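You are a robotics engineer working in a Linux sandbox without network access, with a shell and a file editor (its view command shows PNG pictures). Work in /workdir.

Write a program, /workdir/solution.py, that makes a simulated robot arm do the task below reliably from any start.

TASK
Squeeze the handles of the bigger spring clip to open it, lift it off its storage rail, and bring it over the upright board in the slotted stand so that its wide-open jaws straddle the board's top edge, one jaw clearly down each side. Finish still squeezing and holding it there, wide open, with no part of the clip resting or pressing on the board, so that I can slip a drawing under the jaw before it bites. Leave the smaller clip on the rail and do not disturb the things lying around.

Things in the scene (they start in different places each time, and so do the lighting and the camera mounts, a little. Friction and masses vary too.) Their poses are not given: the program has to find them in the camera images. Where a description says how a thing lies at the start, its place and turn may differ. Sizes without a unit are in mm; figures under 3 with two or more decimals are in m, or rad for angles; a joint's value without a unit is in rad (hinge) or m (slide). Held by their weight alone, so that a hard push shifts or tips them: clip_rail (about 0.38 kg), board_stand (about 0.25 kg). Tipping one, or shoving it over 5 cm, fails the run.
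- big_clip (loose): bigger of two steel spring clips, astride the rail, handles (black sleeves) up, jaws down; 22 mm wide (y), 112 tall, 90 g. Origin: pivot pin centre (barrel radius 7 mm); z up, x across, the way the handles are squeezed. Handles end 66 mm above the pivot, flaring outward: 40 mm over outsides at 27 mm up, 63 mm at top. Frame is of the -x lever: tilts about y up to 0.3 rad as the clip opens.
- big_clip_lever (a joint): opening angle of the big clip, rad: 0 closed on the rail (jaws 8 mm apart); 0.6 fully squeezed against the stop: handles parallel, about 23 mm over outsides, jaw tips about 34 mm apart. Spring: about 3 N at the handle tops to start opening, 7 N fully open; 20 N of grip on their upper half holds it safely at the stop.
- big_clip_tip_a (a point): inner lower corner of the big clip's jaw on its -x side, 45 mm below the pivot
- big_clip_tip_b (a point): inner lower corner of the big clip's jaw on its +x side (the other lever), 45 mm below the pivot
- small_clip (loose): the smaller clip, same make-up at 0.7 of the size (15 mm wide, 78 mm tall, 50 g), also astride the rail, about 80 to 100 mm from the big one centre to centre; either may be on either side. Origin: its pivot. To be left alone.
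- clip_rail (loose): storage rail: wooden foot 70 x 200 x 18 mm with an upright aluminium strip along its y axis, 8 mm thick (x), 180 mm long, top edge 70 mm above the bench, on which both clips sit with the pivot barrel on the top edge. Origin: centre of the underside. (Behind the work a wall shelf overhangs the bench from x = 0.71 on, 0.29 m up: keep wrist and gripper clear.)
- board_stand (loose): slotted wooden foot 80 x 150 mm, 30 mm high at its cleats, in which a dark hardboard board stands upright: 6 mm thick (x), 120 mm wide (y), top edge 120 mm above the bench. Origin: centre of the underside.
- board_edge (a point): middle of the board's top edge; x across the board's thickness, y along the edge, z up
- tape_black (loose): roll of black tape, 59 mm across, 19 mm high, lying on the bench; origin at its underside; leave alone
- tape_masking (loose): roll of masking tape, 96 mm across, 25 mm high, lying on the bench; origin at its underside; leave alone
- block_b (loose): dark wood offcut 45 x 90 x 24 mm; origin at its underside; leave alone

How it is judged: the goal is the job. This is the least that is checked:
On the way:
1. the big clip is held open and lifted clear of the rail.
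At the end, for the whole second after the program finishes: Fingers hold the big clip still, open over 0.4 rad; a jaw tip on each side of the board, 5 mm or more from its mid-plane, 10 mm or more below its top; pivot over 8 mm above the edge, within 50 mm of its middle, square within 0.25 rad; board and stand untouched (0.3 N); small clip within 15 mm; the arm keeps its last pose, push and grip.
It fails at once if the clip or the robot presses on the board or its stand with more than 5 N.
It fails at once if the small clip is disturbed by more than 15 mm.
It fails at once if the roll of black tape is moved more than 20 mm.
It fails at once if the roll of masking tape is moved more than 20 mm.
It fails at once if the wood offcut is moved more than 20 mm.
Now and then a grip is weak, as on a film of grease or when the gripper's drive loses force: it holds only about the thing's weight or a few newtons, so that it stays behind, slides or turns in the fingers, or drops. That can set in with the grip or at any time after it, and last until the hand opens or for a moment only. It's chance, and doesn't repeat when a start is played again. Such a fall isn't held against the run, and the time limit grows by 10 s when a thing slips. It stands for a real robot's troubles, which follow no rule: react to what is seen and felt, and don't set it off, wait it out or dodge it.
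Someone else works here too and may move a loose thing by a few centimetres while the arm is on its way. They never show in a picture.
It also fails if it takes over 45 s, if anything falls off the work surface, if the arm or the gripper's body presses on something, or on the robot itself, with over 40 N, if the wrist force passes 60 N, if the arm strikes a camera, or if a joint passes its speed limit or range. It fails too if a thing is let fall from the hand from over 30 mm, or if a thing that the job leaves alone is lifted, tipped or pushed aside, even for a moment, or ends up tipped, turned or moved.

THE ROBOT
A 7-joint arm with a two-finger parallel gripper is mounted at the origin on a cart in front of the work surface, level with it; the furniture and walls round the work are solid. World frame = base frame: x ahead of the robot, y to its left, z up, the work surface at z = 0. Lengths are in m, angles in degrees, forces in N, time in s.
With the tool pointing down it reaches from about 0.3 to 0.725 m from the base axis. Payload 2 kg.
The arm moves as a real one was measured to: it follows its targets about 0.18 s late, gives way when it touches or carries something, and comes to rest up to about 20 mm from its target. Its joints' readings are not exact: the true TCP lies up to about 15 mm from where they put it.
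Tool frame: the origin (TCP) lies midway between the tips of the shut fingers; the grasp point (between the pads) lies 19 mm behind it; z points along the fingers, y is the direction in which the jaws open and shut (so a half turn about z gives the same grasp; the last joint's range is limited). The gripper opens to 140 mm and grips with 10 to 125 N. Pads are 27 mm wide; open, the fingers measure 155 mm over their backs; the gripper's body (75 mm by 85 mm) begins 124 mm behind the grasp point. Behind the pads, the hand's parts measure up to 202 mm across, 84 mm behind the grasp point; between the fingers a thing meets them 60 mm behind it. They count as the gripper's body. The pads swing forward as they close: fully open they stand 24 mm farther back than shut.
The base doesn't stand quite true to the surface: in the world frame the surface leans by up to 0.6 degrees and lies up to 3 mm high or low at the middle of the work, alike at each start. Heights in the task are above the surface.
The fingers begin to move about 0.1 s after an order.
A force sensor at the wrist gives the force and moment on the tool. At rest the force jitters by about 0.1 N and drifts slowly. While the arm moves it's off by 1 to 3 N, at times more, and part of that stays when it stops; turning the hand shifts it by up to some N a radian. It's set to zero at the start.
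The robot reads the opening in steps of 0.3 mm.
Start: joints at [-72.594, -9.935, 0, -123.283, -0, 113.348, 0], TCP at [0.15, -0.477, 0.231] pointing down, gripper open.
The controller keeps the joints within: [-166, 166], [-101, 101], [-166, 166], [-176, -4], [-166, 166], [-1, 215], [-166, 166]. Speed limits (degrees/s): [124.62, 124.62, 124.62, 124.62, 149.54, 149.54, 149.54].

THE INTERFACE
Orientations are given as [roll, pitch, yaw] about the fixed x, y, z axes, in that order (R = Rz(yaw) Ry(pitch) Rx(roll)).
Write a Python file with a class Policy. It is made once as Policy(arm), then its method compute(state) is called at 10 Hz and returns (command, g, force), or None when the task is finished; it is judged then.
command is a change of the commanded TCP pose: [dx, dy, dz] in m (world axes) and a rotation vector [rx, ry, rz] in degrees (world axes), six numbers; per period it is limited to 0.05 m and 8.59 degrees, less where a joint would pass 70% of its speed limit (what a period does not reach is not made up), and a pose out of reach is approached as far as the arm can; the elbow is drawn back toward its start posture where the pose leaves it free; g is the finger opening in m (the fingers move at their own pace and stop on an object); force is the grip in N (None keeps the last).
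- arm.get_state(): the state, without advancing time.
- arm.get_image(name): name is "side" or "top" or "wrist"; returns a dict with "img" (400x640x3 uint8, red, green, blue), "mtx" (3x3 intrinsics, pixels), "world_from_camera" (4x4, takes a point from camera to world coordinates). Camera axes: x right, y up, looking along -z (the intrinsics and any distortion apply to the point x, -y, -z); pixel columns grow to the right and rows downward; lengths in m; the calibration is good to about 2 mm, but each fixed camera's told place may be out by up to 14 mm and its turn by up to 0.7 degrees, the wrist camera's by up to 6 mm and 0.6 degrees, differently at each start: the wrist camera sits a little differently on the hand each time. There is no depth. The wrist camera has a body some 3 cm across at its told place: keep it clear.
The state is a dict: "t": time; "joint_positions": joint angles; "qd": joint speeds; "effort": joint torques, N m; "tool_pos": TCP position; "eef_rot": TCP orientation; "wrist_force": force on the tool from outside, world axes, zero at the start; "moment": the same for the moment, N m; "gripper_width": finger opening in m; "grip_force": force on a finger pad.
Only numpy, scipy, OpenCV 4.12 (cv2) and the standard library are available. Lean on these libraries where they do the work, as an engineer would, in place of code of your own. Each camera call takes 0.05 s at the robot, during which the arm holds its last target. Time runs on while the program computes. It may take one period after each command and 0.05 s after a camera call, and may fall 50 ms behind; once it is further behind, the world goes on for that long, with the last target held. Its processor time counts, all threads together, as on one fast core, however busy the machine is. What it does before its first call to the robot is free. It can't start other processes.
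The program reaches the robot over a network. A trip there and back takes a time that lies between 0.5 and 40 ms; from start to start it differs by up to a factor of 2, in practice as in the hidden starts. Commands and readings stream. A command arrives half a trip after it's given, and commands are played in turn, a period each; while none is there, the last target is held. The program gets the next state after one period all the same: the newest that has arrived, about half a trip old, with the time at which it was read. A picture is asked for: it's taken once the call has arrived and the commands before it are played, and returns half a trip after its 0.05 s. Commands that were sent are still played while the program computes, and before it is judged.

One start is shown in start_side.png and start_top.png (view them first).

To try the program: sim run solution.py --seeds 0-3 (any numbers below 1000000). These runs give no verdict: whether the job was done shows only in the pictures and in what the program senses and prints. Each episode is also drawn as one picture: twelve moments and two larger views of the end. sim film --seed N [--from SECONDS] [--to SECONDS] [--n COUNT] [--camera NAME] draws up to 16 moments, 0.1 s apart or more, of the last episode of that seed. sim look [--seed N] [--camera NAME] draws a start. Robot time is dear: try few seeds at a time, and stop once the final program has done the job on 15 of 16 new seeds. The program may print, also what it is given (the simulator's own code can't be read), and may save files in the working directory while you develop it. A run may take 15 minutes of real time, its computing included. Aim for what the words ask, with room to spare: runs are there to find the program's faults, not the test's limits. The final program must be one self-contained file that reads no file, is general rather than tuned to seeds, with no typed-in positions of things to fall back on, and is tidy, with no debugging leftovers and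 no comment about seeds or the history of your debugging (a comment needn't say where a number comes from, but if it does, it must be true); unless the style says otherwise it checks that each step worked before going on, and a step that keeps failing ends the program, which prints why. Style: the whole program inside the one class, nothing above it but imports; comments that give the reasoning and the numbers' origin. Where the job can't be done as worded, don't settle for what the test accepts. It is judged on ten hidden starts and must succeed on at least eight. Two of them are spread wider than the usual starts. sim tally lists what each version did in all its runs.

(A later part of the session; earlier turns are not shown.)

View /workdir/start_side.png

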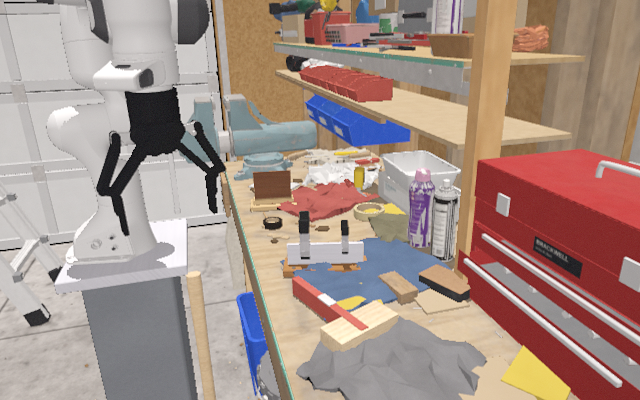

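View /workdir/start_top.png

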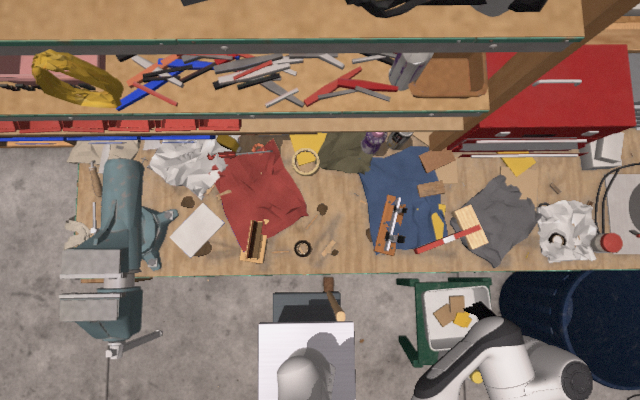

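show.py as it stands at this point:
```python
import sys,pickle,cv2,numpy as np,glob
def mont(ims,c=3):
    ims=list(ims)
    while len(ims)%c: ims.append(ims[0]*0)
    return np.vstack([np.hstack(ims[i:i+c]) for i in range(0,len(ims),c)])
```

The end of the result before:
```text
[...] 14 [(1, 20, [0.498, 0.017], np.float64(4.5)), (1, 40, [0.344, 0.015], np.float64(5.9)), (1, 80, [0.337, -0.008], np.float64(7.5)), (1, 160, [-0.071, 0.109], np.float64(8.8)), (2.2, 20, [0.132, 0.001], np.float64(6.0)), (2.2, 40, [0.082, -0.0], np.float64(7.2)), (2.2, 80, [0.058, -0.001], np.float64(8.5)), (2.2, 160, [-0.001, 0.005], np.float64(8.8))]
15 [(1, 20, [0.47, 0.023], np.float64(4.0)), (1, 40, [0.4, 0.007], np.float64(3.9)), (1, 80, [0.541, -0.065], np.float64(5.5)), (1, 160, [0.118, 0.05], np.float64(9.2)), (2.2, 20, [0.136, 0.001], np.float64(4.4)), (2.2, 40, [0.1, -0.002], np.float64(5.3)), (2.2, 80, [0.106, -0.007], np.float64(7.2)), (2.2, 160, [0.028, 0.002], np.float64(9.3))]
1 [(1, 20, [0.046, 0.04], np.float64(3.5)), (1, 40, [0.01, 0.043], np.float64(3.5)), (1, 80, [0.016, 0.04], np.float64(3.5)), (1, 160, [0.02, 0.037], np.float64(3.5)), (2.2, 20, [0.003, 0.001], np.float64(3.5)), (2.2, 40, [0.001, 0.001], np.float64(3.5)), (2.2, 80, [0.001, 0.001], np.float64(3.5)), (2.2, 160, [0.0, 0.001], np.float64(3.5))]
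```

```bash
cd /workdir; cat > coarse.py <<'E'
import cv2,numpy as np
def project(v,P):
    T=v['world_from_camera'];c=(P-T[:3,3])@T[:3,:3];K=v['mtx']
    return np.stack([K[0,2]-K[0,0]*c[...,0]/c[...,2],K[1,2]+K[1,1]*c[...,1]/c[...,2]],-1)
X0,Y0,ST=0.25,-0.5,0.003
def plan(v,img,z):
    x,y=np.meshgrid(X0+ST*np.arange(167),Y0+ST*np.arange(334),indexing='ij')
    uv=project(v,np.stack([x,y,x*0+z],-1)).astype(np.float32)
    return cv2.remap(img,uv[...,0],uv[...,1],cv2.INTER_LINEAR)
def shift(m,yaw,along,across):
    c,s=np.cos(yaw),np.sin(yaw)
    M=np.float32([[1,0,(along*s+across*c)/ST],[0,1,(along*c-across*s)/ST]])
    return cv2.warpAffine(m,M,m.shape[::-1],flags=cv2.INTER_LINEAR|cv2.WARP_INVERSE_MAP)
def line(m,yaw,L):
    return sum(shift(m,yaw,a,0) for a in np.linspace(-L/2,L/2,13))/13
def best(S,yaws,n=3):
    S=np.array(S);out=[]
    for _ in range(n):
        k,i,j=np.unravel_index(S.argmax(),S.shape);out.append((X0+ST*i,Y0+ST*j,np.degrees(yaws[k]),S[k,i,j]))
        S[:,max(i-30,0):i+30,max(j-18,0):j+18]=-1e9
    return np.array(out)
def find(v):
    im=v['img'].astype(np.float32);yaws=np.radians(np.arange(-88,90,4))
    white=plan(v,np.log(im.min(2)+20),0.07)
    dark=plan(v,np.clip((90-im.max(2))/40,0,1),0.125)
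    dark=cv2.blur(dark,(5,5))
    lum=plan(v,np.log(im[...,1]+20),0.09)
    warm=plan(v,np.log((im[...,0]+20)/(im[...,2]+20)),0.09)
    pale=plan(v,np.log(im[...,1]+20),0.03)
    A=[];B=[]
    for y in yaws:
        r=np.clip(white-np.maximum(shift(white,y,0,.018),shift(white,y,0,-.018)),0,.6)
        pair=np.minimum(shift(dark,y,0,.023),shift(dark,y,0,-.023))
        pair=np.max([shift(pair,y,a,0) for a in np.linspace(-.06,.06,13)],0)
        A.append(line(r,y,.17)*(.3+pair))
        r=np.clip(np.minimum(shift(pale,y,0,.014),shift(pale,y,0,-.014))-lum,0,.9)*np.clip(warm/.4,0,1)
        B.append(line(r,y,.11))
    return best(A,yaws),best(B,yaws)
if __name__=='__main__':
    from show import *
    import time
    np.set_printoptions(precision=3,suppress=True,linewidth=200)
    O=[]
    for f in sorted(glob.glob('d/p2*'))+glob.glob('d/p1*'):
        v=pickle.load(open(f,'rb'))[1][0];t=time.process_time();a,b=find(v);print(a[0],a[1:,3],b[0],b[1:,3],round(time.process_time()-t,2))
        im=cv2.resize(v['img'][...,::-1],None,fx=2,fy=2)
        for c,L,z in((a[0],.09,.07),(b[0],.06,.12)):
            d=np.array([np.cos(np.radians(c[2])),np.sin(np.radians(c[2])),0])*L;p=np.r_[c[:2],z]
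            for q in project(v,np.array([p-d,p+d])):cv2.circle(im,tuple((q*2).astype(int)),3,(0,255,0),-1)
        O.append(im[260:560,400:880])
    cv2.imwrite('m1.png',mont(O,4))
E
python3 coarse.py
```

View /workdir/m1.png

```text
[  0.439   0.193 -24.      0.533] [0.276 0.122] [  0.496  -0.083 -16.      0.865] [0.293 0.284] 1.74
[  0.499   0.259 -20.      0.584] [0.238 0.154] [  0.469  -0.047 -24.      0.274] [0.263 0.216] 1.64
[ 0.472 -0.062 24.     0.637] [0.307 0.148] [ 0.439 -0.059 24.     0.372] [0.282 0.268] 1.36
[ 0.493 -0.212  4.     0.661] [0.322 0.162] [  0.526   0.196 -16.      0.392] [0.206 0.203] 1.51
[  0.508  -0.11  -12.      0.649] [0.295 0.137] [  0.574   0.103 -24.      0.655] [0.361 0.297] 1.54
[ 0.559  0.172 -4.     0.441] [0.245 0.149] [ 0.562 -0.218 -8.     0.682] [0.225 0.224] 1.41
[  0.514  -0.245 -12.      0.632] [0.301 0.166] [ 0.511  0.226 16.     0.761] [0.271 0.229] 1.42
[ 0.457  0.271 12.     0.532] [0.239 0.149] [ 0.553 -0.275 -8.     0.428] [0.306 0.244] 1.49
[ 0.556 -0.131 12.     0.593] [0.293 0.156] [ 0.469  0.058 20.     0.875] [0.267 0.258] 1.39
[  0.49    0.265 -20.      0.325] [0.149 0.146] [ 0.463 -0.182 16.     0.526] [0.246 0.2  ] 1.43
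[  0.457   0.187 -24.      0.572] [0.306 0.115] [  0.478  -0.194 -20.      0.498] [0.236 0.234] 1.42
[  0.595  -0.107 -16.      0.667] [0.313 0.153] [ 0.715 -0.452 80.     0.302] [0.26  0.239] 1.5
[  0.55   -0.002 -12.      0.546] [0.257 0.147] [  0.592   0.343 -24.      0.429] [0.209 0.194] 1.33
[  0.538   0.175 -24.      0.329] [0.152 0.147] [ 0.448 -0.182 -8.     0.609] [0.257 0.237] 1.32
[ 0.553 -0.278 20.     0.553] [0.242 0.154] [ 0.616  0.1   12.     0.849] [0.283 0.27 ] 0.91
[ 0.451 -0.245 -8.     0.591] [0.274 0.142] [ 0.409  0.136 20.     0.803] [0.274 0.245] 1.13
[  0.55    0.13  -24.      0.623] [0.288 0.154] [ 0.568 -0.167 12.     0.346] [0.298 0.214] 1.41
```

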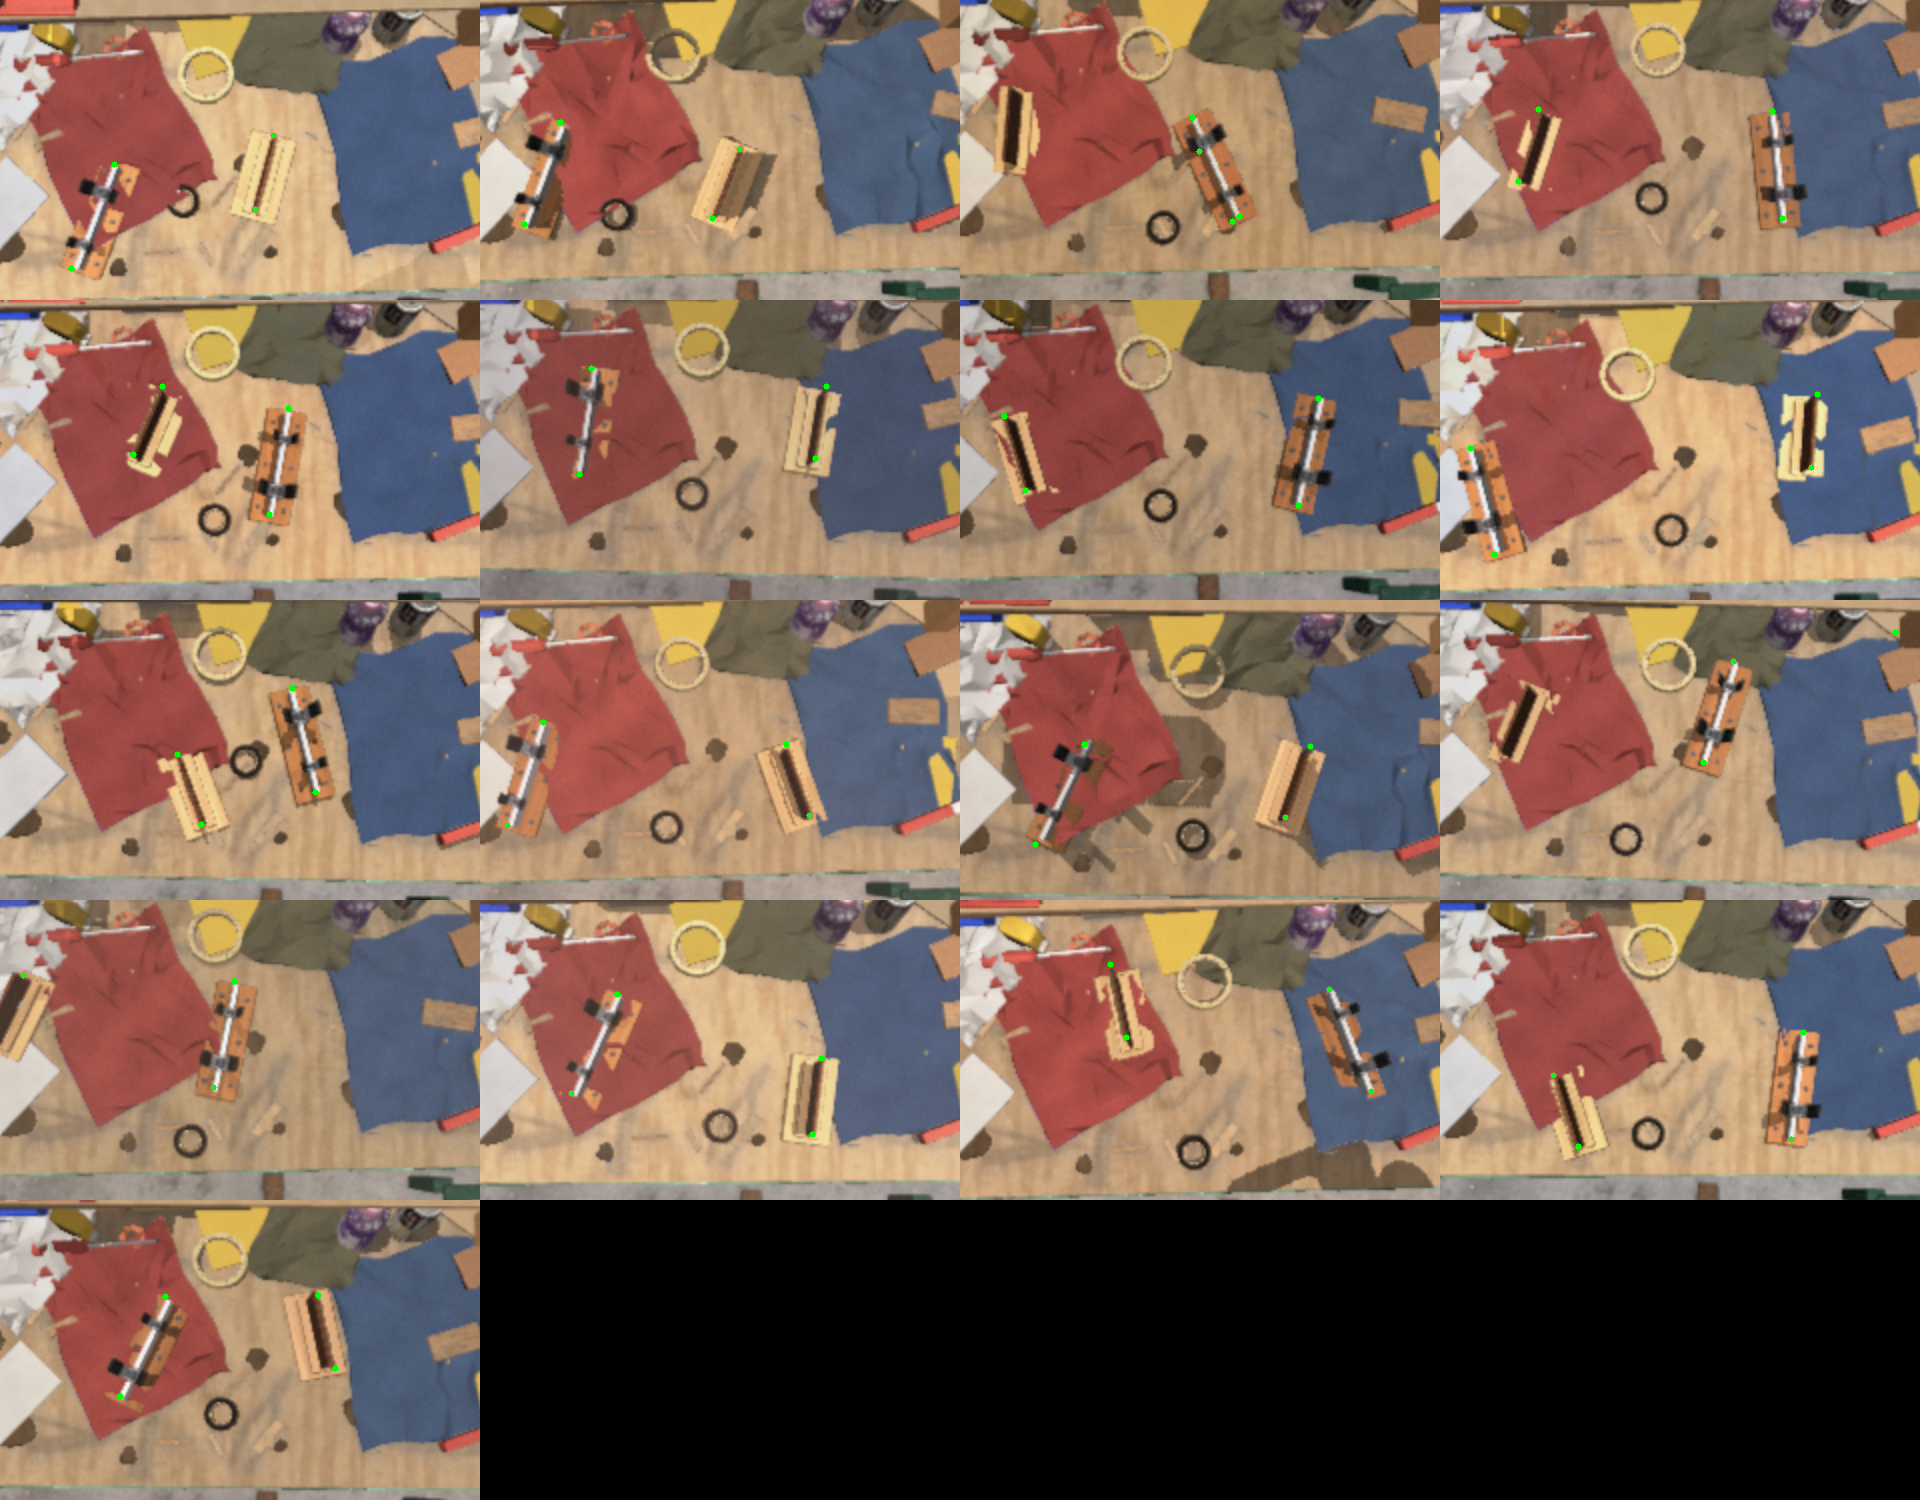

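```bash
cd /workdir; python3 - <<'E'
s=open('coarse.py').read()
a=s.index('def line');b=s.index('def best')
s=s[:a]+'''def line(m,yaw,L):
    k=np.zeros((61,61),np.float32);d=np.array([np.sin(yaw),np.cos(yaw)])*L/2/ST
    cv2.line(k,tuple(np.rint(30-d).astype(int)),tuple(np.rint(30+d).astype(int)),1)
    return cv2.filter2D(m,-1,k/k.sum(),borderType=cv2.BORDER_CONSTANT)
def brown(im):
    loc=cv2.blur(im,(81,81)).mean(2)
    r,g,b=im.transpose(2,0,1)
    return np.clip((.95*loc-g)/(.3*loc),0,1)*np.clip((r-b-10)/15,0,1)*np.clip((70-(r-g))/20,0,1)*np.clip((r-g-8)/10,0,1)
'''+s[b:]
s=s.replace('def find(v):','def find(v,sd):').replace('    A=[];B=[]','''    bs=brown(sd['img'].astype(np.float32))
    face=np.mean([plan(sd,bs,z) for z in (.045,.06,.075,.09,.105)],0)
    A=[];B=[]''')
s=s.replace('''r=np.clip(np.minimum(shift(pale,y,0,.014),shift(pale,y,0,-.014))-lum,0,.9)*np.clip(warm/.4,0,1)
        B.append(line(r,y,.11))''','''fl=[np.maximum(shift(lum,y,0,k*.012),shift(lum,y,0,k*.021)) for k in(1,-1)]
        r=np.clip(np.minimum(*fl)-lum,0,.8)*np.clip(warm/.4,0,1)
        B.append(line(r,y,.11)*(.1+line(face,y,.1)))''')
s=s.replace("v=pickle.load(open(f,'rb'))[1][0];","v,sd=pickle.load(open(f,'rb'))[1][:2];O2.append((brown(sd['img'].astype(np.float32))*255)[120:320,170:500]);").replace("find(v);","find(v,sd);").replace("O=[]","O=[];O2=[]")+"    cv2.imwrite('m2.png',mont(O2,5))\n"
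open('coarse.py','w').write(s)
E
python3 coarse.py
```

View /workdir/m2.png

```text
[  0.439   0.193 -20.      0.55 ] [0.263 0.121] [  0.496  -0.083 -16.      0.864] [0.22  0.093] 4.88
[  0.49    0.262 -20.      0.577] [0.268 0.154] [  0.469  -0.047 -24.      0.363] [0.14  0.123] 4.89
[ 0.466 -0.065 24.     0.633] [0.321 0.144] [0.556 0.265 4.    0.681] [0.17  0.142] 4.11
[ 0.484 -0.215  4.     0.668] [0.297 0.184] [  0.523   0.19  -12.      0.837] [0.131 0.117] 4.35
[  0.499  -0.11  -12.      0.653] [0.274 0.141] [  0.568   0.103 -24.      0.849] [0.202 0.189] 5.02
[ 0.562  0.172 -4.     0.461] [0.225 0.148] [ 0.562 -0.215 -8.     0.827] [0.089 0.075] 4.88
[  0.52   -0.248 -12.      0.647] [0.32  0.165] [ 0.508  0.223 24.     0.878] [0.226 0.158] 4.75
[ 0.469  0.274 12.     0.544] [0.259 0.138] [  0.553  -0.269 -12.      0.88 ] [0.096 0.073] 4.99
[ 0.556 -0.131 12.     0.607] [0.303 0.155] [ 0.451  0.052 20.     0.783] [0.17  0.118] 4.98
[  0.49    0.265 -16.      0.317] [0.145 0.128] [ 0.463 -0.179 20.     0.666] [0.155 0.12 ] 5.26
[  0.463   0.184 -24.      0.595] [0.265 0.115] [  0.484  -0.191 -24.      0.808] [0.108 0.073] 4.45
[  0.592  -0.107 -16.      0.665] [0.31  0.146] [  0.559   0.229 -12.      0.85 ] [0.184 0.168] 4.84
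[  0.541   0.001 -12.      0.556] [0.234 0.15 ] [  0.595   0.358 -28.      0.664] [0.18  0.151] 5.18
[  0.535   0.175 -20.      0.325] [0.146 0.144] [ 0.454 -0.182 -8.     0.748] [0.136 0.103] 4.32
[ 0.556 -0.278 20.     0.549] [0.238 0.157] [ 0.607  0.097 12.     0.853] [0.41  0.144] 3.93
[ 0.457 -0.245 -8.     0.598] [0.287 0.135] [ 0.415  0.136 20.     0.878] [0.18  0.144] 3.58
[  0.55    0.13  -24.      0.644] [0.284 0.153] [ 0.571 -0.158 12.     0.88 ] [0.121 0.107] 4.44
[ WARN:0@79.760] global loadsave.cpp:1063 imwrite_ Unsupported depth image for selected encoder is fallbacked to CV_8U.
```

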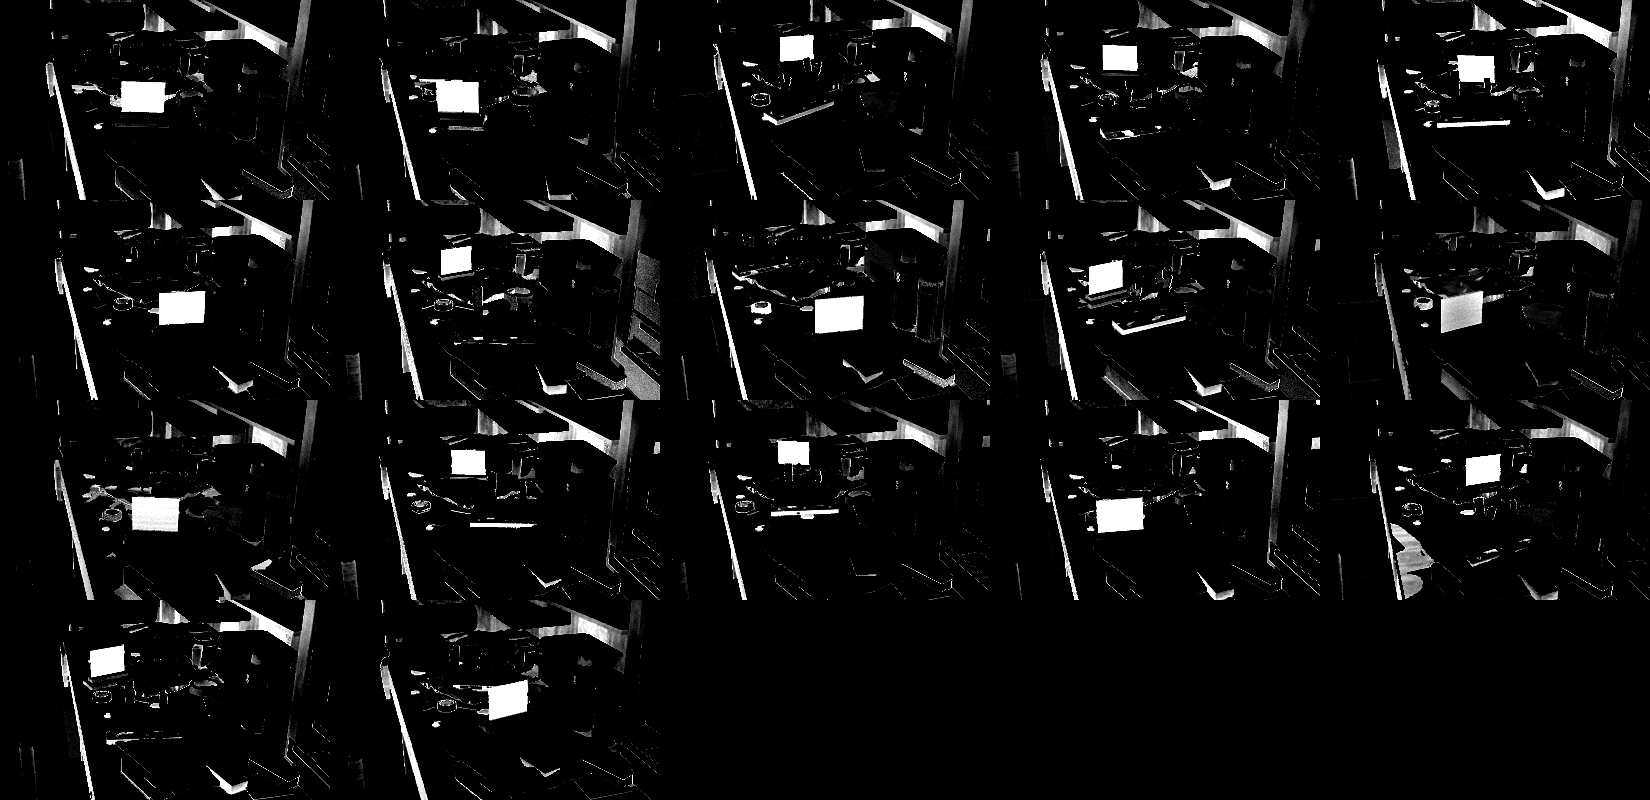

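```bash
cd /workdir; cat > fit.py <<'E'
import cv2,numpy as np
from scipy.spatial.transform import Rotation as R
from coarse import project
cv2.setNumThreads(1)
SG=np.array([[i,j,k] for i in(-1,1) for j in(-1,1) for k in(-1,1)],np.float32)
FACES=np.array([[0,1,3,2],[4,6,7,5],[0,4,5,1],[2,3,7,6],[0,2,6,4],[1,5,7,3]])
ED=[]
for fa,f in enumerate(FACES):
    for a,b in zip(f,np.roll(f,-1)):
        if a<b: ED.append((a,b,fa,[g for g in range(6) if g!=fa and a in FACES[g] and b in FACES[g]][0]))
ED=np.array(ED)
def box(lo,hi): lo,hi=np.array(lo),np.array(hi); return ((lo+hi)/2+SG*(hi-lo)/2)
def outline(v,B,K):
    uv=project(v,B).astype(np.float32)
    d1=uv[...,FACES[:,2],:]-uv[...,FACES[:,0],:];d2=uv[...,FACES[:,3],:]-uv[...,FACES[:,1],:]
    fr=(d1[...,0]*d2[...,1]<d1[...,1]*d2[...,0]).astype(np.float32)
    sg=fr[...,ED[:,2]]-fr[...,ED[:,3]]
    a=uv[...,ED[:,0],:];d=uv[...,ED[:,1],:]-a;L=np.hypot(d[...,0],d[...,1])+1e-6
    n=np.stack([-d[...,1],d[...,0]],-1)*(sg/L)[...,None]
    t=((np.arange(K)+.5)/K).astype(np.float32)
    return a[...,None,:]+d[...,None,:]*t[:,None],n[...,None,:],(L*abs(sg))[...,None]/K
def look(m,p):
    return cv2.remap(m,p.reshape(len(p),-1,2),None,cv2.INTER_LINEAR,borderMode=cv2.BORDER_REPLICATE).reshape(p.shape[:-1]+m.shape[2:])
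def score(v,B,m,gap,K=6,sc=.7):
    p,n,w=outline(v,B,K)
    c=np.tanh((look(m,p-gap*n)-look(m,p+gap*n))/sc)
    return (c*w).reshape(len(B),-1).sum(1),w.reshape(len(B),-1).sum(1)*K
def climb(f,x,sd,it=12,n=80):
    rng=np.random.default_rng(0);x=np.array(x,float);A=np.diag(sd)
    for i in range(it):
        X=x+rng.standard_normal((n,len(x)))@A;X[0]=x;s=f(X);e=X[np.argsort(-s)[:n//6]]
        d=e-x;x=e.mean(0);A=np.linalg.cholesky(.4*A.T@A+.6*d.T@d/len(e)).T
    return x,f(x[None])[0]
def place(B,X):
    c,s=np.cos(X[:,3])[:,None,None],np.sin(X[:,3])[:,None,None]
    x,y,z=B[...,0],B[...,1],B[...,2];o=X[:,None,None,:3]
    return np.stack([c*x-s*y,s*x+c*y,z+0*c],-1)+o
def draw(im,v,B,col=(0,255,0),k=4):
    p,n,w=outline(v,B,12)
    for q in p[np.broadcast_to(w>0,p.shape[:-1])]: cv2.circle(im,tuple(np.rint((q+.5)*k-.5).astype(int)),1,col,-1)
def tool(v):
    st=v['st'];T=np.eye(4);T[:3,:3]=R.from_euler('xyz',st['eef_rot'],degrees=True).as_matrix();T[:3,3]=st['tool_pos'];return T
def pads(w,th=.0075,ln=.03):
    z=-.1*(1-np.sqrt(1-(w/.2-.05)**2))
    return np.array([box([-.0135,w/2,z-ln],[.0135,w/2+th,z]),box([-.0135,-w/2-th,z-ln],[.0135,-w/2,z])])
def sleeves(k=1,wd=.012,t=.005,o0=.020,z0=.027,o1=.0315,z1=.066):
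    b=box([-wd,-1,-1],[wd,1,1]);u=np.array([o1-o0,z1-z0]);n=np.array([-u[1],u[0]])/np.hypot(*u)
    b[:,1:]=np.array([o0,z0])+(SG[:,2:]>0)*u+(SG[:,1:2]<0)*n*t
    return np.array([b,b*[-1,-1,1]])*k
def feats(v,s=.7):
    im=cv2.GaussianBlur(v['img'].astype(np.float32),(0,0),s)+15
    return -np.log(im.max(2)),np.log(im.min(2))
E
cat > t2.py <<'E'
from show import *
from fit import *
np.set_printoptions(precision=4,suppress=True,linewidth=200)
log,sh=pickle.load(open(glob.glob('d/p1*')[0],'rb'))
M=np.linalg.inv(tool(sh[2]))@sh[2]['world_from_camera']
O=[]
for v in sh[2:10]:
    vt=dict(mtx=v['mtx'],world_from_camera=M);P=pads(v['st']['gripper_width'])
    x=np.zeros(4)
    for gap,bl,sd in((5,3,.004),(2,1,.0015),(1,.6,.0005)):
        dk=feats(v,bl)[0]
        def f(X): a,b=score(vt,place(P,X),dk,gap,sc=2);return a/b
        x,s=climb(f,x,[sd,sd,sd,sd*2])
    print(v['st']['gripper_width'],x,s)
    im=cv2.resize(v['img'][...,::-1],None,fx=4,fy=4,interpolation=cv2.INTER_NEAREST);draw(im,vt,place(P,x[None]));O.append(im[800:1200,700:2100])
cv2.imwrite('m1.png',mont([O[0],O[5],O[6],O[7]],1))
E
python3 t2.py
```

View /workdir/m1.png

```text
0.139896 [ 0.0037 -0.0008 -0.0029 -0.0039] 0.28370738
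0.139896 [ 0.0037 -0.0009 -0.0029 -0.0041] 0.26793408
0.139896 [ 0.0036 -0.0008 -0.0029 -0.0022] 0.27876532
0.139896 [ 0.0036 -0.0008 -0.0028 -0.0019] 0.2900196
0.139896 [ 0.0036 -0.0009 -0.0028 -0.0027] 0.28394306
0.099964 [ 0.0027 -0.001  -0.0037 -0.0092] 0.3068024
0.060032 [ 0.0036 -0.001  -0.0041 -0.0107] 0.30881855
0.023048 [ 0.0052 -0.0018  0.0033 -0.0345] 0.29363877
```

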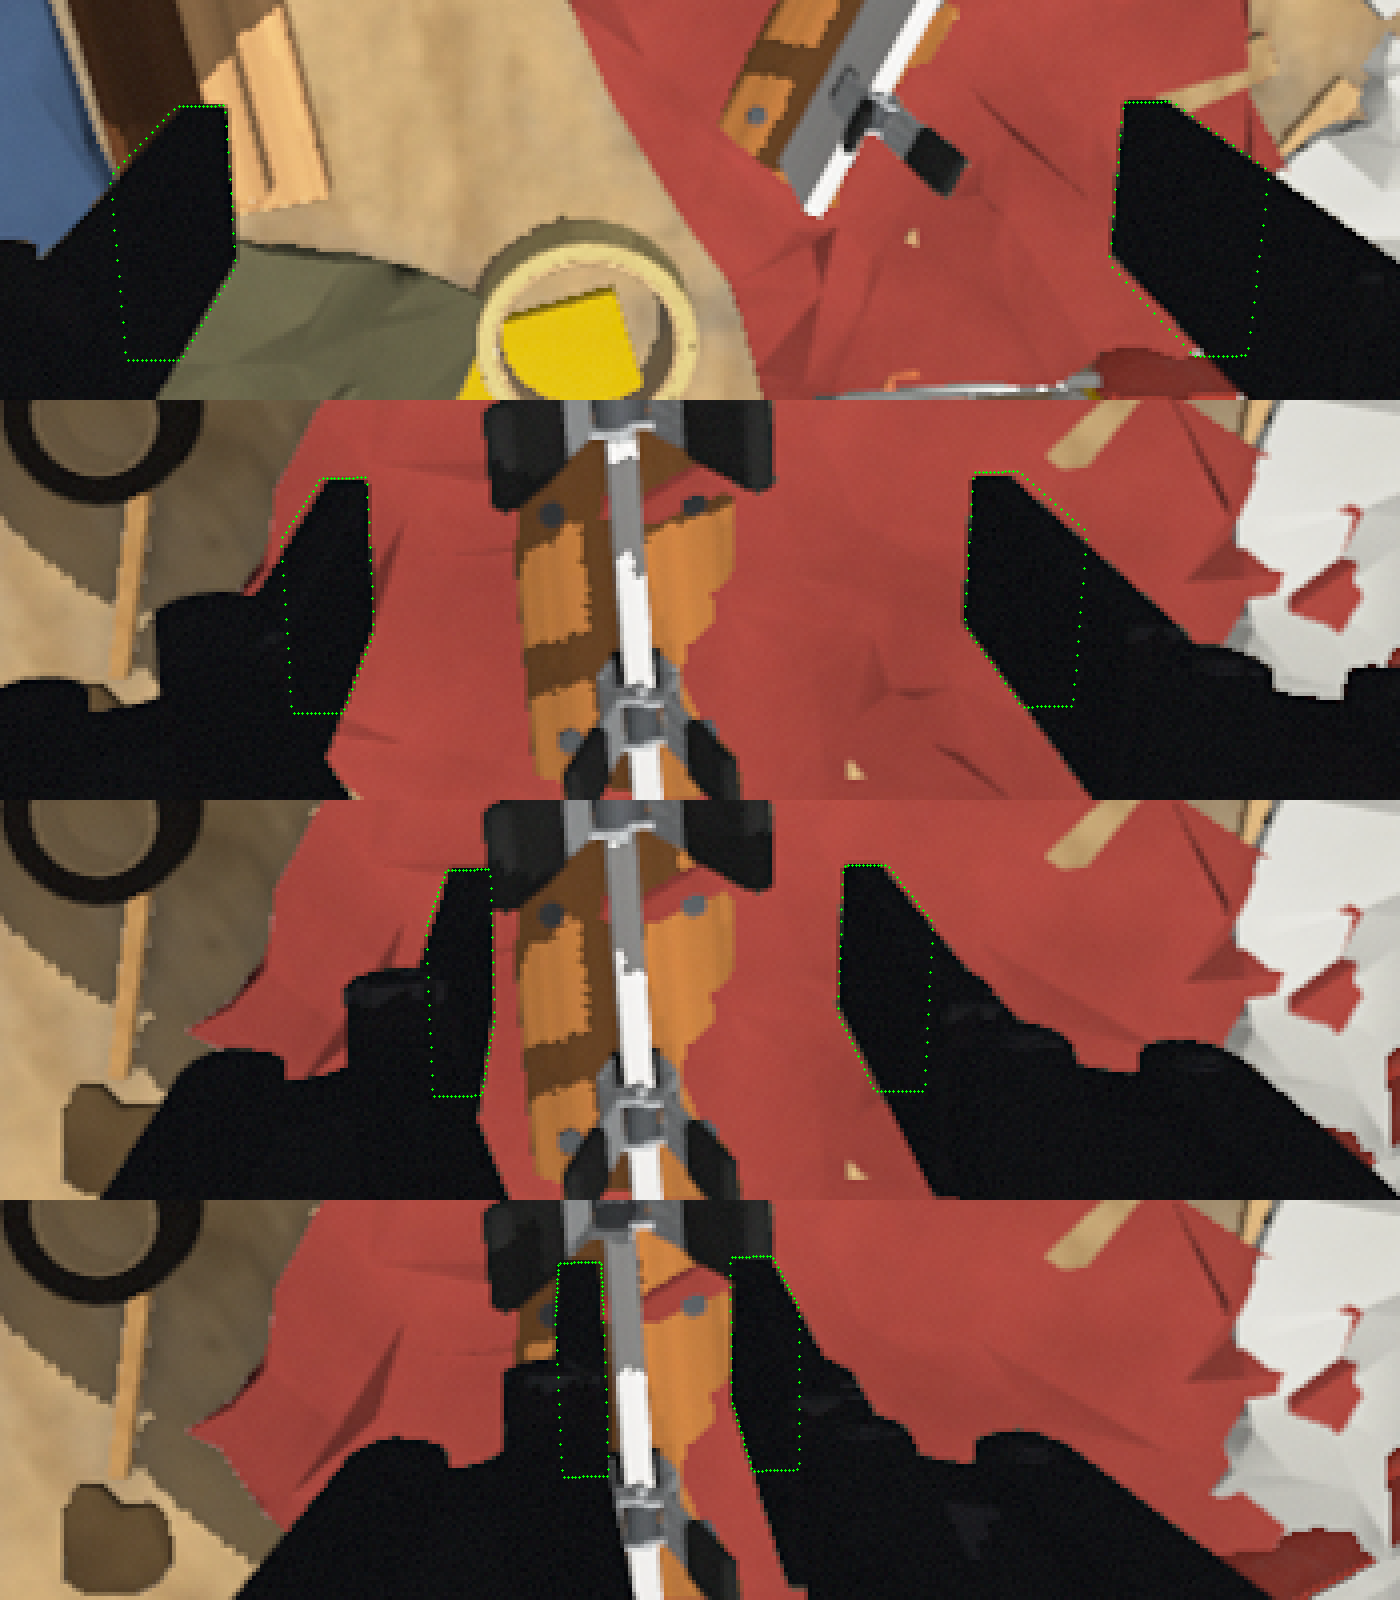

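```bash
cd /workdir; cat >> fit.py <<'E'
def feats(v,s=.7):
    im=cv2.GaussianBlur(v['img'].astype(np.float32),(0,0),s)
    return -im.max(2),im.min(2)
def calib(v,M):
    vt=dict(mtx=v['mtx'],world_from_camera=M);P=pads(v['st']['gripper_width'])
    x=np.zeros(4)
    for gap,bl,sd in((5,3,.004),(2,1,.0015),(1,.6,.0005)):
        dk=feats(v,bl)[0]
        def f(X): a,b=score(vt,place(P,X),dk,gap,sc=80);return a/b
        x,s=climb(f,x,[sd,sd,sd,sd*2])
    D=np.eye(4);D[:3,:3]=R.from_euler('z',x[3]).as_matrix();D[:3,3]=x[:3]
    return x,s,np.linalg.inv(M)@np.linalg.inv(D)@M
E
cat > t3.py <<'E'
from show import *
from fit import *
np.set_printoptions(precision=4,suppress=True,linewidth=200)
log,sh=pickle.load(open(glob.glob('d/p1*')[0],'rb'))
M=np.linalg.inv(tool(sh[2]))@sh[2]['world_from_camera']
X=np.array([calib(pickle.load(open(f,'rb'))[1][2],M)[0] for f in sorted(glob.glob('d/p2*'))]);print(X*1000,X.mean(0),X.std(0))
for v in sh[2:9]: print(calib(v,M)[:2])
C=calib(sh[5],M)[2]
for v in sh[2:11]: v['world_from_camera']=v['world_from_camera']@C
STRIP=box([-.09,-.004,-.059],[.09,.004,-.007])
def model(X,S):
    n=len(X);B=np.concatenate([np.tile(S,(n,1,1,1)),np.tile(S*.7+[0,0,-.0021],(n,1,1,1)),np.tile(STRIP,(n,1,1,1))],1)
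    B[:,2:4,:,0]+=X[:,4,None,None];B[:,4,:,0]+=X[:,5,None]
    return place(B,X)
O=[];XS=[]
for i in (2,5,6):
    v=sh[i];x=np.array([.51,.148,.077,-.46,.09,.045])
    for gap,bl,sd in((5,3,.008),(2,1,.002),(1,.6,.001)):
        dk,wh=feats(v,bl)
        def f(X):
            B=model(X,sleeves());a,b=score(v,B[:,:4],dk,gap,sc=80);c,d=score(v,B[:,4:],wh,gap,20,sc=80);return (a+c)/(b+d)
        x,s=climb(f,x,[sd,sd,sd/2,sd*5,sd,sd],20,150)
    print(x,s);XS.append(x)
    im=cv2.resize(v['img'][...,::-1],None,fx=4,fy=4,interpolation=cv2.INTER_NEAREST);draw(im,v,model(x[None],sleeves()));u=int(project(v,x[:3])[0]*4);O.append(im[500:1400,u-300:u+300])
cv2.imwrite('m1.png',mont(O,3))
FE=[feats(sh[i],.6)[0] for i in (2,5,6)]
def f(X): return np.array([sum(np.divide(*score(sh[i],model(x[None],sleeves(1,*p))[:,:4],dk,1,sc=80))[0] for i,x,dk in zip((2,5,6),XS,FE)) for p in X])
print(climb(f,[.012,.005,.02,.027,.0315,.066],[.001]*6,20,80))
E
python3 t3.py
```

View /workdir/m1.png

```text
[[-1.4454  0.253   4.0146 -4.0846]
 [ 4.4547 -0.9617 -0.0691  7.6055]
 [ 2.392   4.4518 -1.3835 -1.8531]
 [-0.0071  0.384  -3.2054 -1.5926]
 [-4.1746 -1.2403  1.7402  3.7587]
 [ 0.4546 -1.3505 -5.214  -2.0554]
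 [ 0.5122  1.6592 -2.3482 -4.581 ]
 [ 1.6285  1.9507 -1.6828  7.2262]
 [-0.293  -2.3024 -2.0457  1.0073]
 [ 3.3629  4.3976  2.4597 -4.9248]
 [ 4.6629 -2.1532  1.0414  6.5203]
 [-1.6576  1.2114 -4.2388 -0.7047]
 [-0.2559 -3.1488 -3.5812  7.7638]
 [-0.0378  5.969  -4.6046 -1.5903]
 [ 2.5836 -0.8733 -1.274   0.7957]
 [ 3.3432  1.0359 -3.9888  5.6022]] [ 0.001   0.0006 -0.0015  0.0012] [0.0023 0.0025 0.0026 0.0044]
(array([ 0.0034, -0.001 , -0.0022, -0.0057]), np.float32(0.47085577))
(array([ 0.0036, -0.001 , -0.0022, -0.009 ]), np.float32(0.46837375))
(array([ 0.0035, -0.001 , -0.0023, -0.0079]), np.float32(0.49062684))
(array([ 0.0037, -0.001 , -0.0021, -0.0079]), np.float32(0.4713268))
(array([ 0.0036, -0.001 , -0.0022, -0.0086]), np.float32(0.48487648))
(array([ 0.0035, -0.0011, -0.0019, -0.0064]), np.float32(0.5439974))
(array([ 0.0037, -0.001 , -0.0037, -0.0127]), np.float32(0.5223275))
[ 0.5043  0.1378  0.0733 -0.4302  0.0921  0.0503] 0.5893438
[ 0.5079  0.1406  0.062  -0.4371  0.0963  0.0525] 0.7087924
[ 0.507   0.1424  0.0646 -0.4373  0.0964  0.0523] 0.7053664
(array([0.0113, 0.0061, 0.0205, 0.0298, 0.0316, 0.0649]), np.float32(2.1843839))
```

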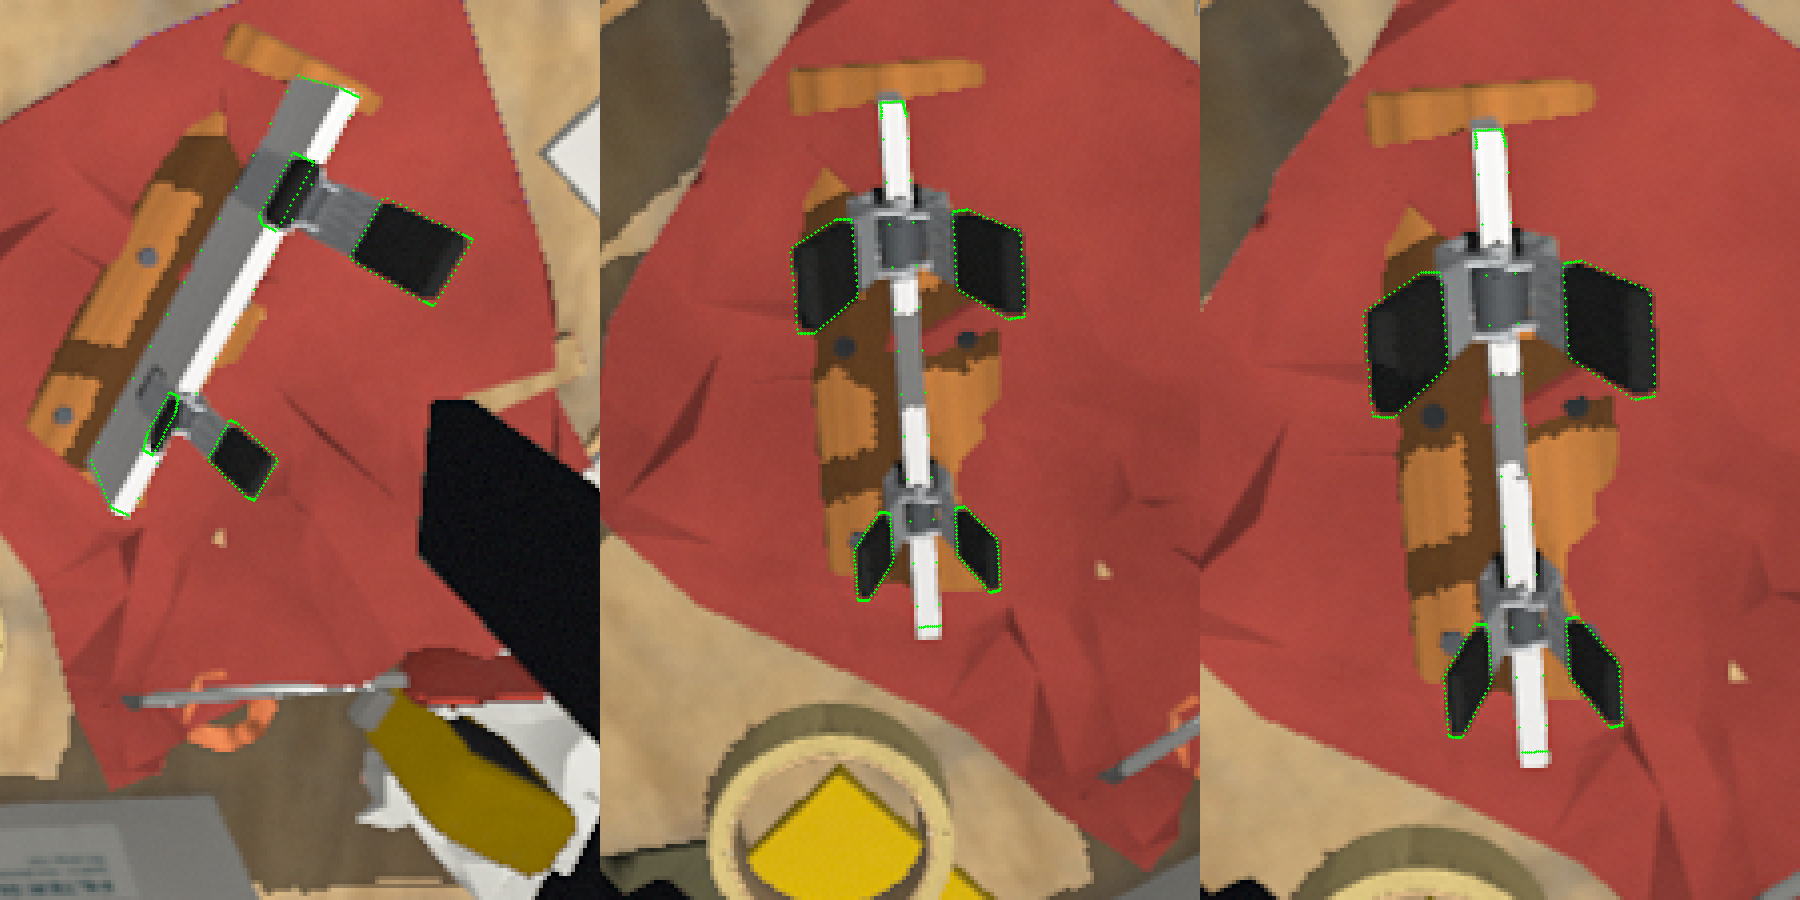

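```bash
cd /workdir; sed -i 's/(L\*abs(sg))\[...,None\]\/K/(np.minimum(L,20)*abs(sg))[...,None]\/K/; s/return -im.max(2),im.min(2)/return -im.max(2),im.min(2)-im.max(2)/' fit.py; cat > t3.py <<'E'
from show import *
from fit import *
np.set_printoptions(precision=4,suppress=True,linewidth=200)
log,sh=pickle.load(open(glob.glob('d/p1*')[0],'rb'))
M=np.linalg.inv(tool(sh[2]))@sh[2]['world_from_camera']
C=calib(sh[5],M)[2]
for v in sh[2:11]: v['world_from_camera']=v['world_from_camera']@C
STRIP=box([-.09,-.004,-.059],[.09,.004,-.007])
def model(X,S):
    n=len(X);B=np.concatenate([np.tile(S,(n,1,1,1)),np.tile(S*.7+[0,0,-.0021],(n,1,1,1)),np.tile(STRIP,(n,1,1,1))],1)
    B[:,2:4,:,0]+=X[:,4,None,None];B[:,4,:,0]+=X[:,5,None]
    return place(B,X)
O=[];XS=[]
for i in (2,5,6,7):
    v=sh[i];x=np.array([.507,.142,.075,-.437,.095,.052])
    for gap,bl,sd in((3,2,.004),(2,1,.002),(1,.6,.001)):
        dk,wh=feats(v,bl)
        def f(X):
            B=model(X,sleeves());c,d=score(v,B[:,4:],wh,gap,20,sc=80);return (c)/(d)
        x,s=climb(lambda X:f(np.c_[X,X[:,0]*0+.095,X[:,0]*0+.052]),x[:4],[sd,sd,sd,sd*5],20,150)
    x=np.r_[x,.095,.052];print(x,s);XS.append(x)
    dk=feats(v,.6)[0]
    def sl(p):
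        S=sleeves(1,*p[:6]);B=model(x[None]+[0,0,0,0,p[7],0],S)[:,:4];return B+np.array([np.cos(x[3]),np.sin(x[3]),0])*p[6]
    p,s=climb(lambda X:np.array([np.divide(*score(v,sl(p),dk,1,sc=80))[0] for p in X]),[.011,.005,.02,.027,.0315,.066,0,0],[.001]*8,25,80);print(p,s)
    im=cv2.resize(v['img'][...,::-1],None,fx=4,fy=4,interpolation=cv2.INTER_NEAREST);draw(im,v,model(x[None],sleeves())[:,4:]);draw(im,v,sl(p));u=int(project(v,x[:3])[0]*4);O.append(im[500:1400,u-300:u+300])
cv2.imwrite('m1.png',mont(O[:3],3))
E
python3 t3.py
```

View /workdir/m1.png

```text
[ 0.5016  0.1367  0.0793 -0.4334  0.095   0.052 ] 0.6889589
[ 0.011   0.0059  0.0197  0.0303  0.0293  0.0666  0.0016 -0.0041] 0.7708187
[ 0.5033  0.1423  0.0804 -0.4423  0.095   0.052 ] 0.5643853
[ 0.0111  0.005   0.0188  0.0308  0.0302  0.0625  0.0008 -0.0033] 0.69889945
[ 0.5022  0.1435  0.0804 -0.4349  0.095   0.052 ] 0.5777239
[ 0.0102  0.0058  0.0183  0.0503  0.029   0.0808 -0.0042 -0.0055] 0.6480373
[ 0.5025  0.1435  0.0804 -0.4353  0.095   0.052 ] 0.58063537
[ 0.0109  0.0049  0.0183  0.0341  0.0299  0.0677 -0.0007 -0.0037] 0.6619697
```

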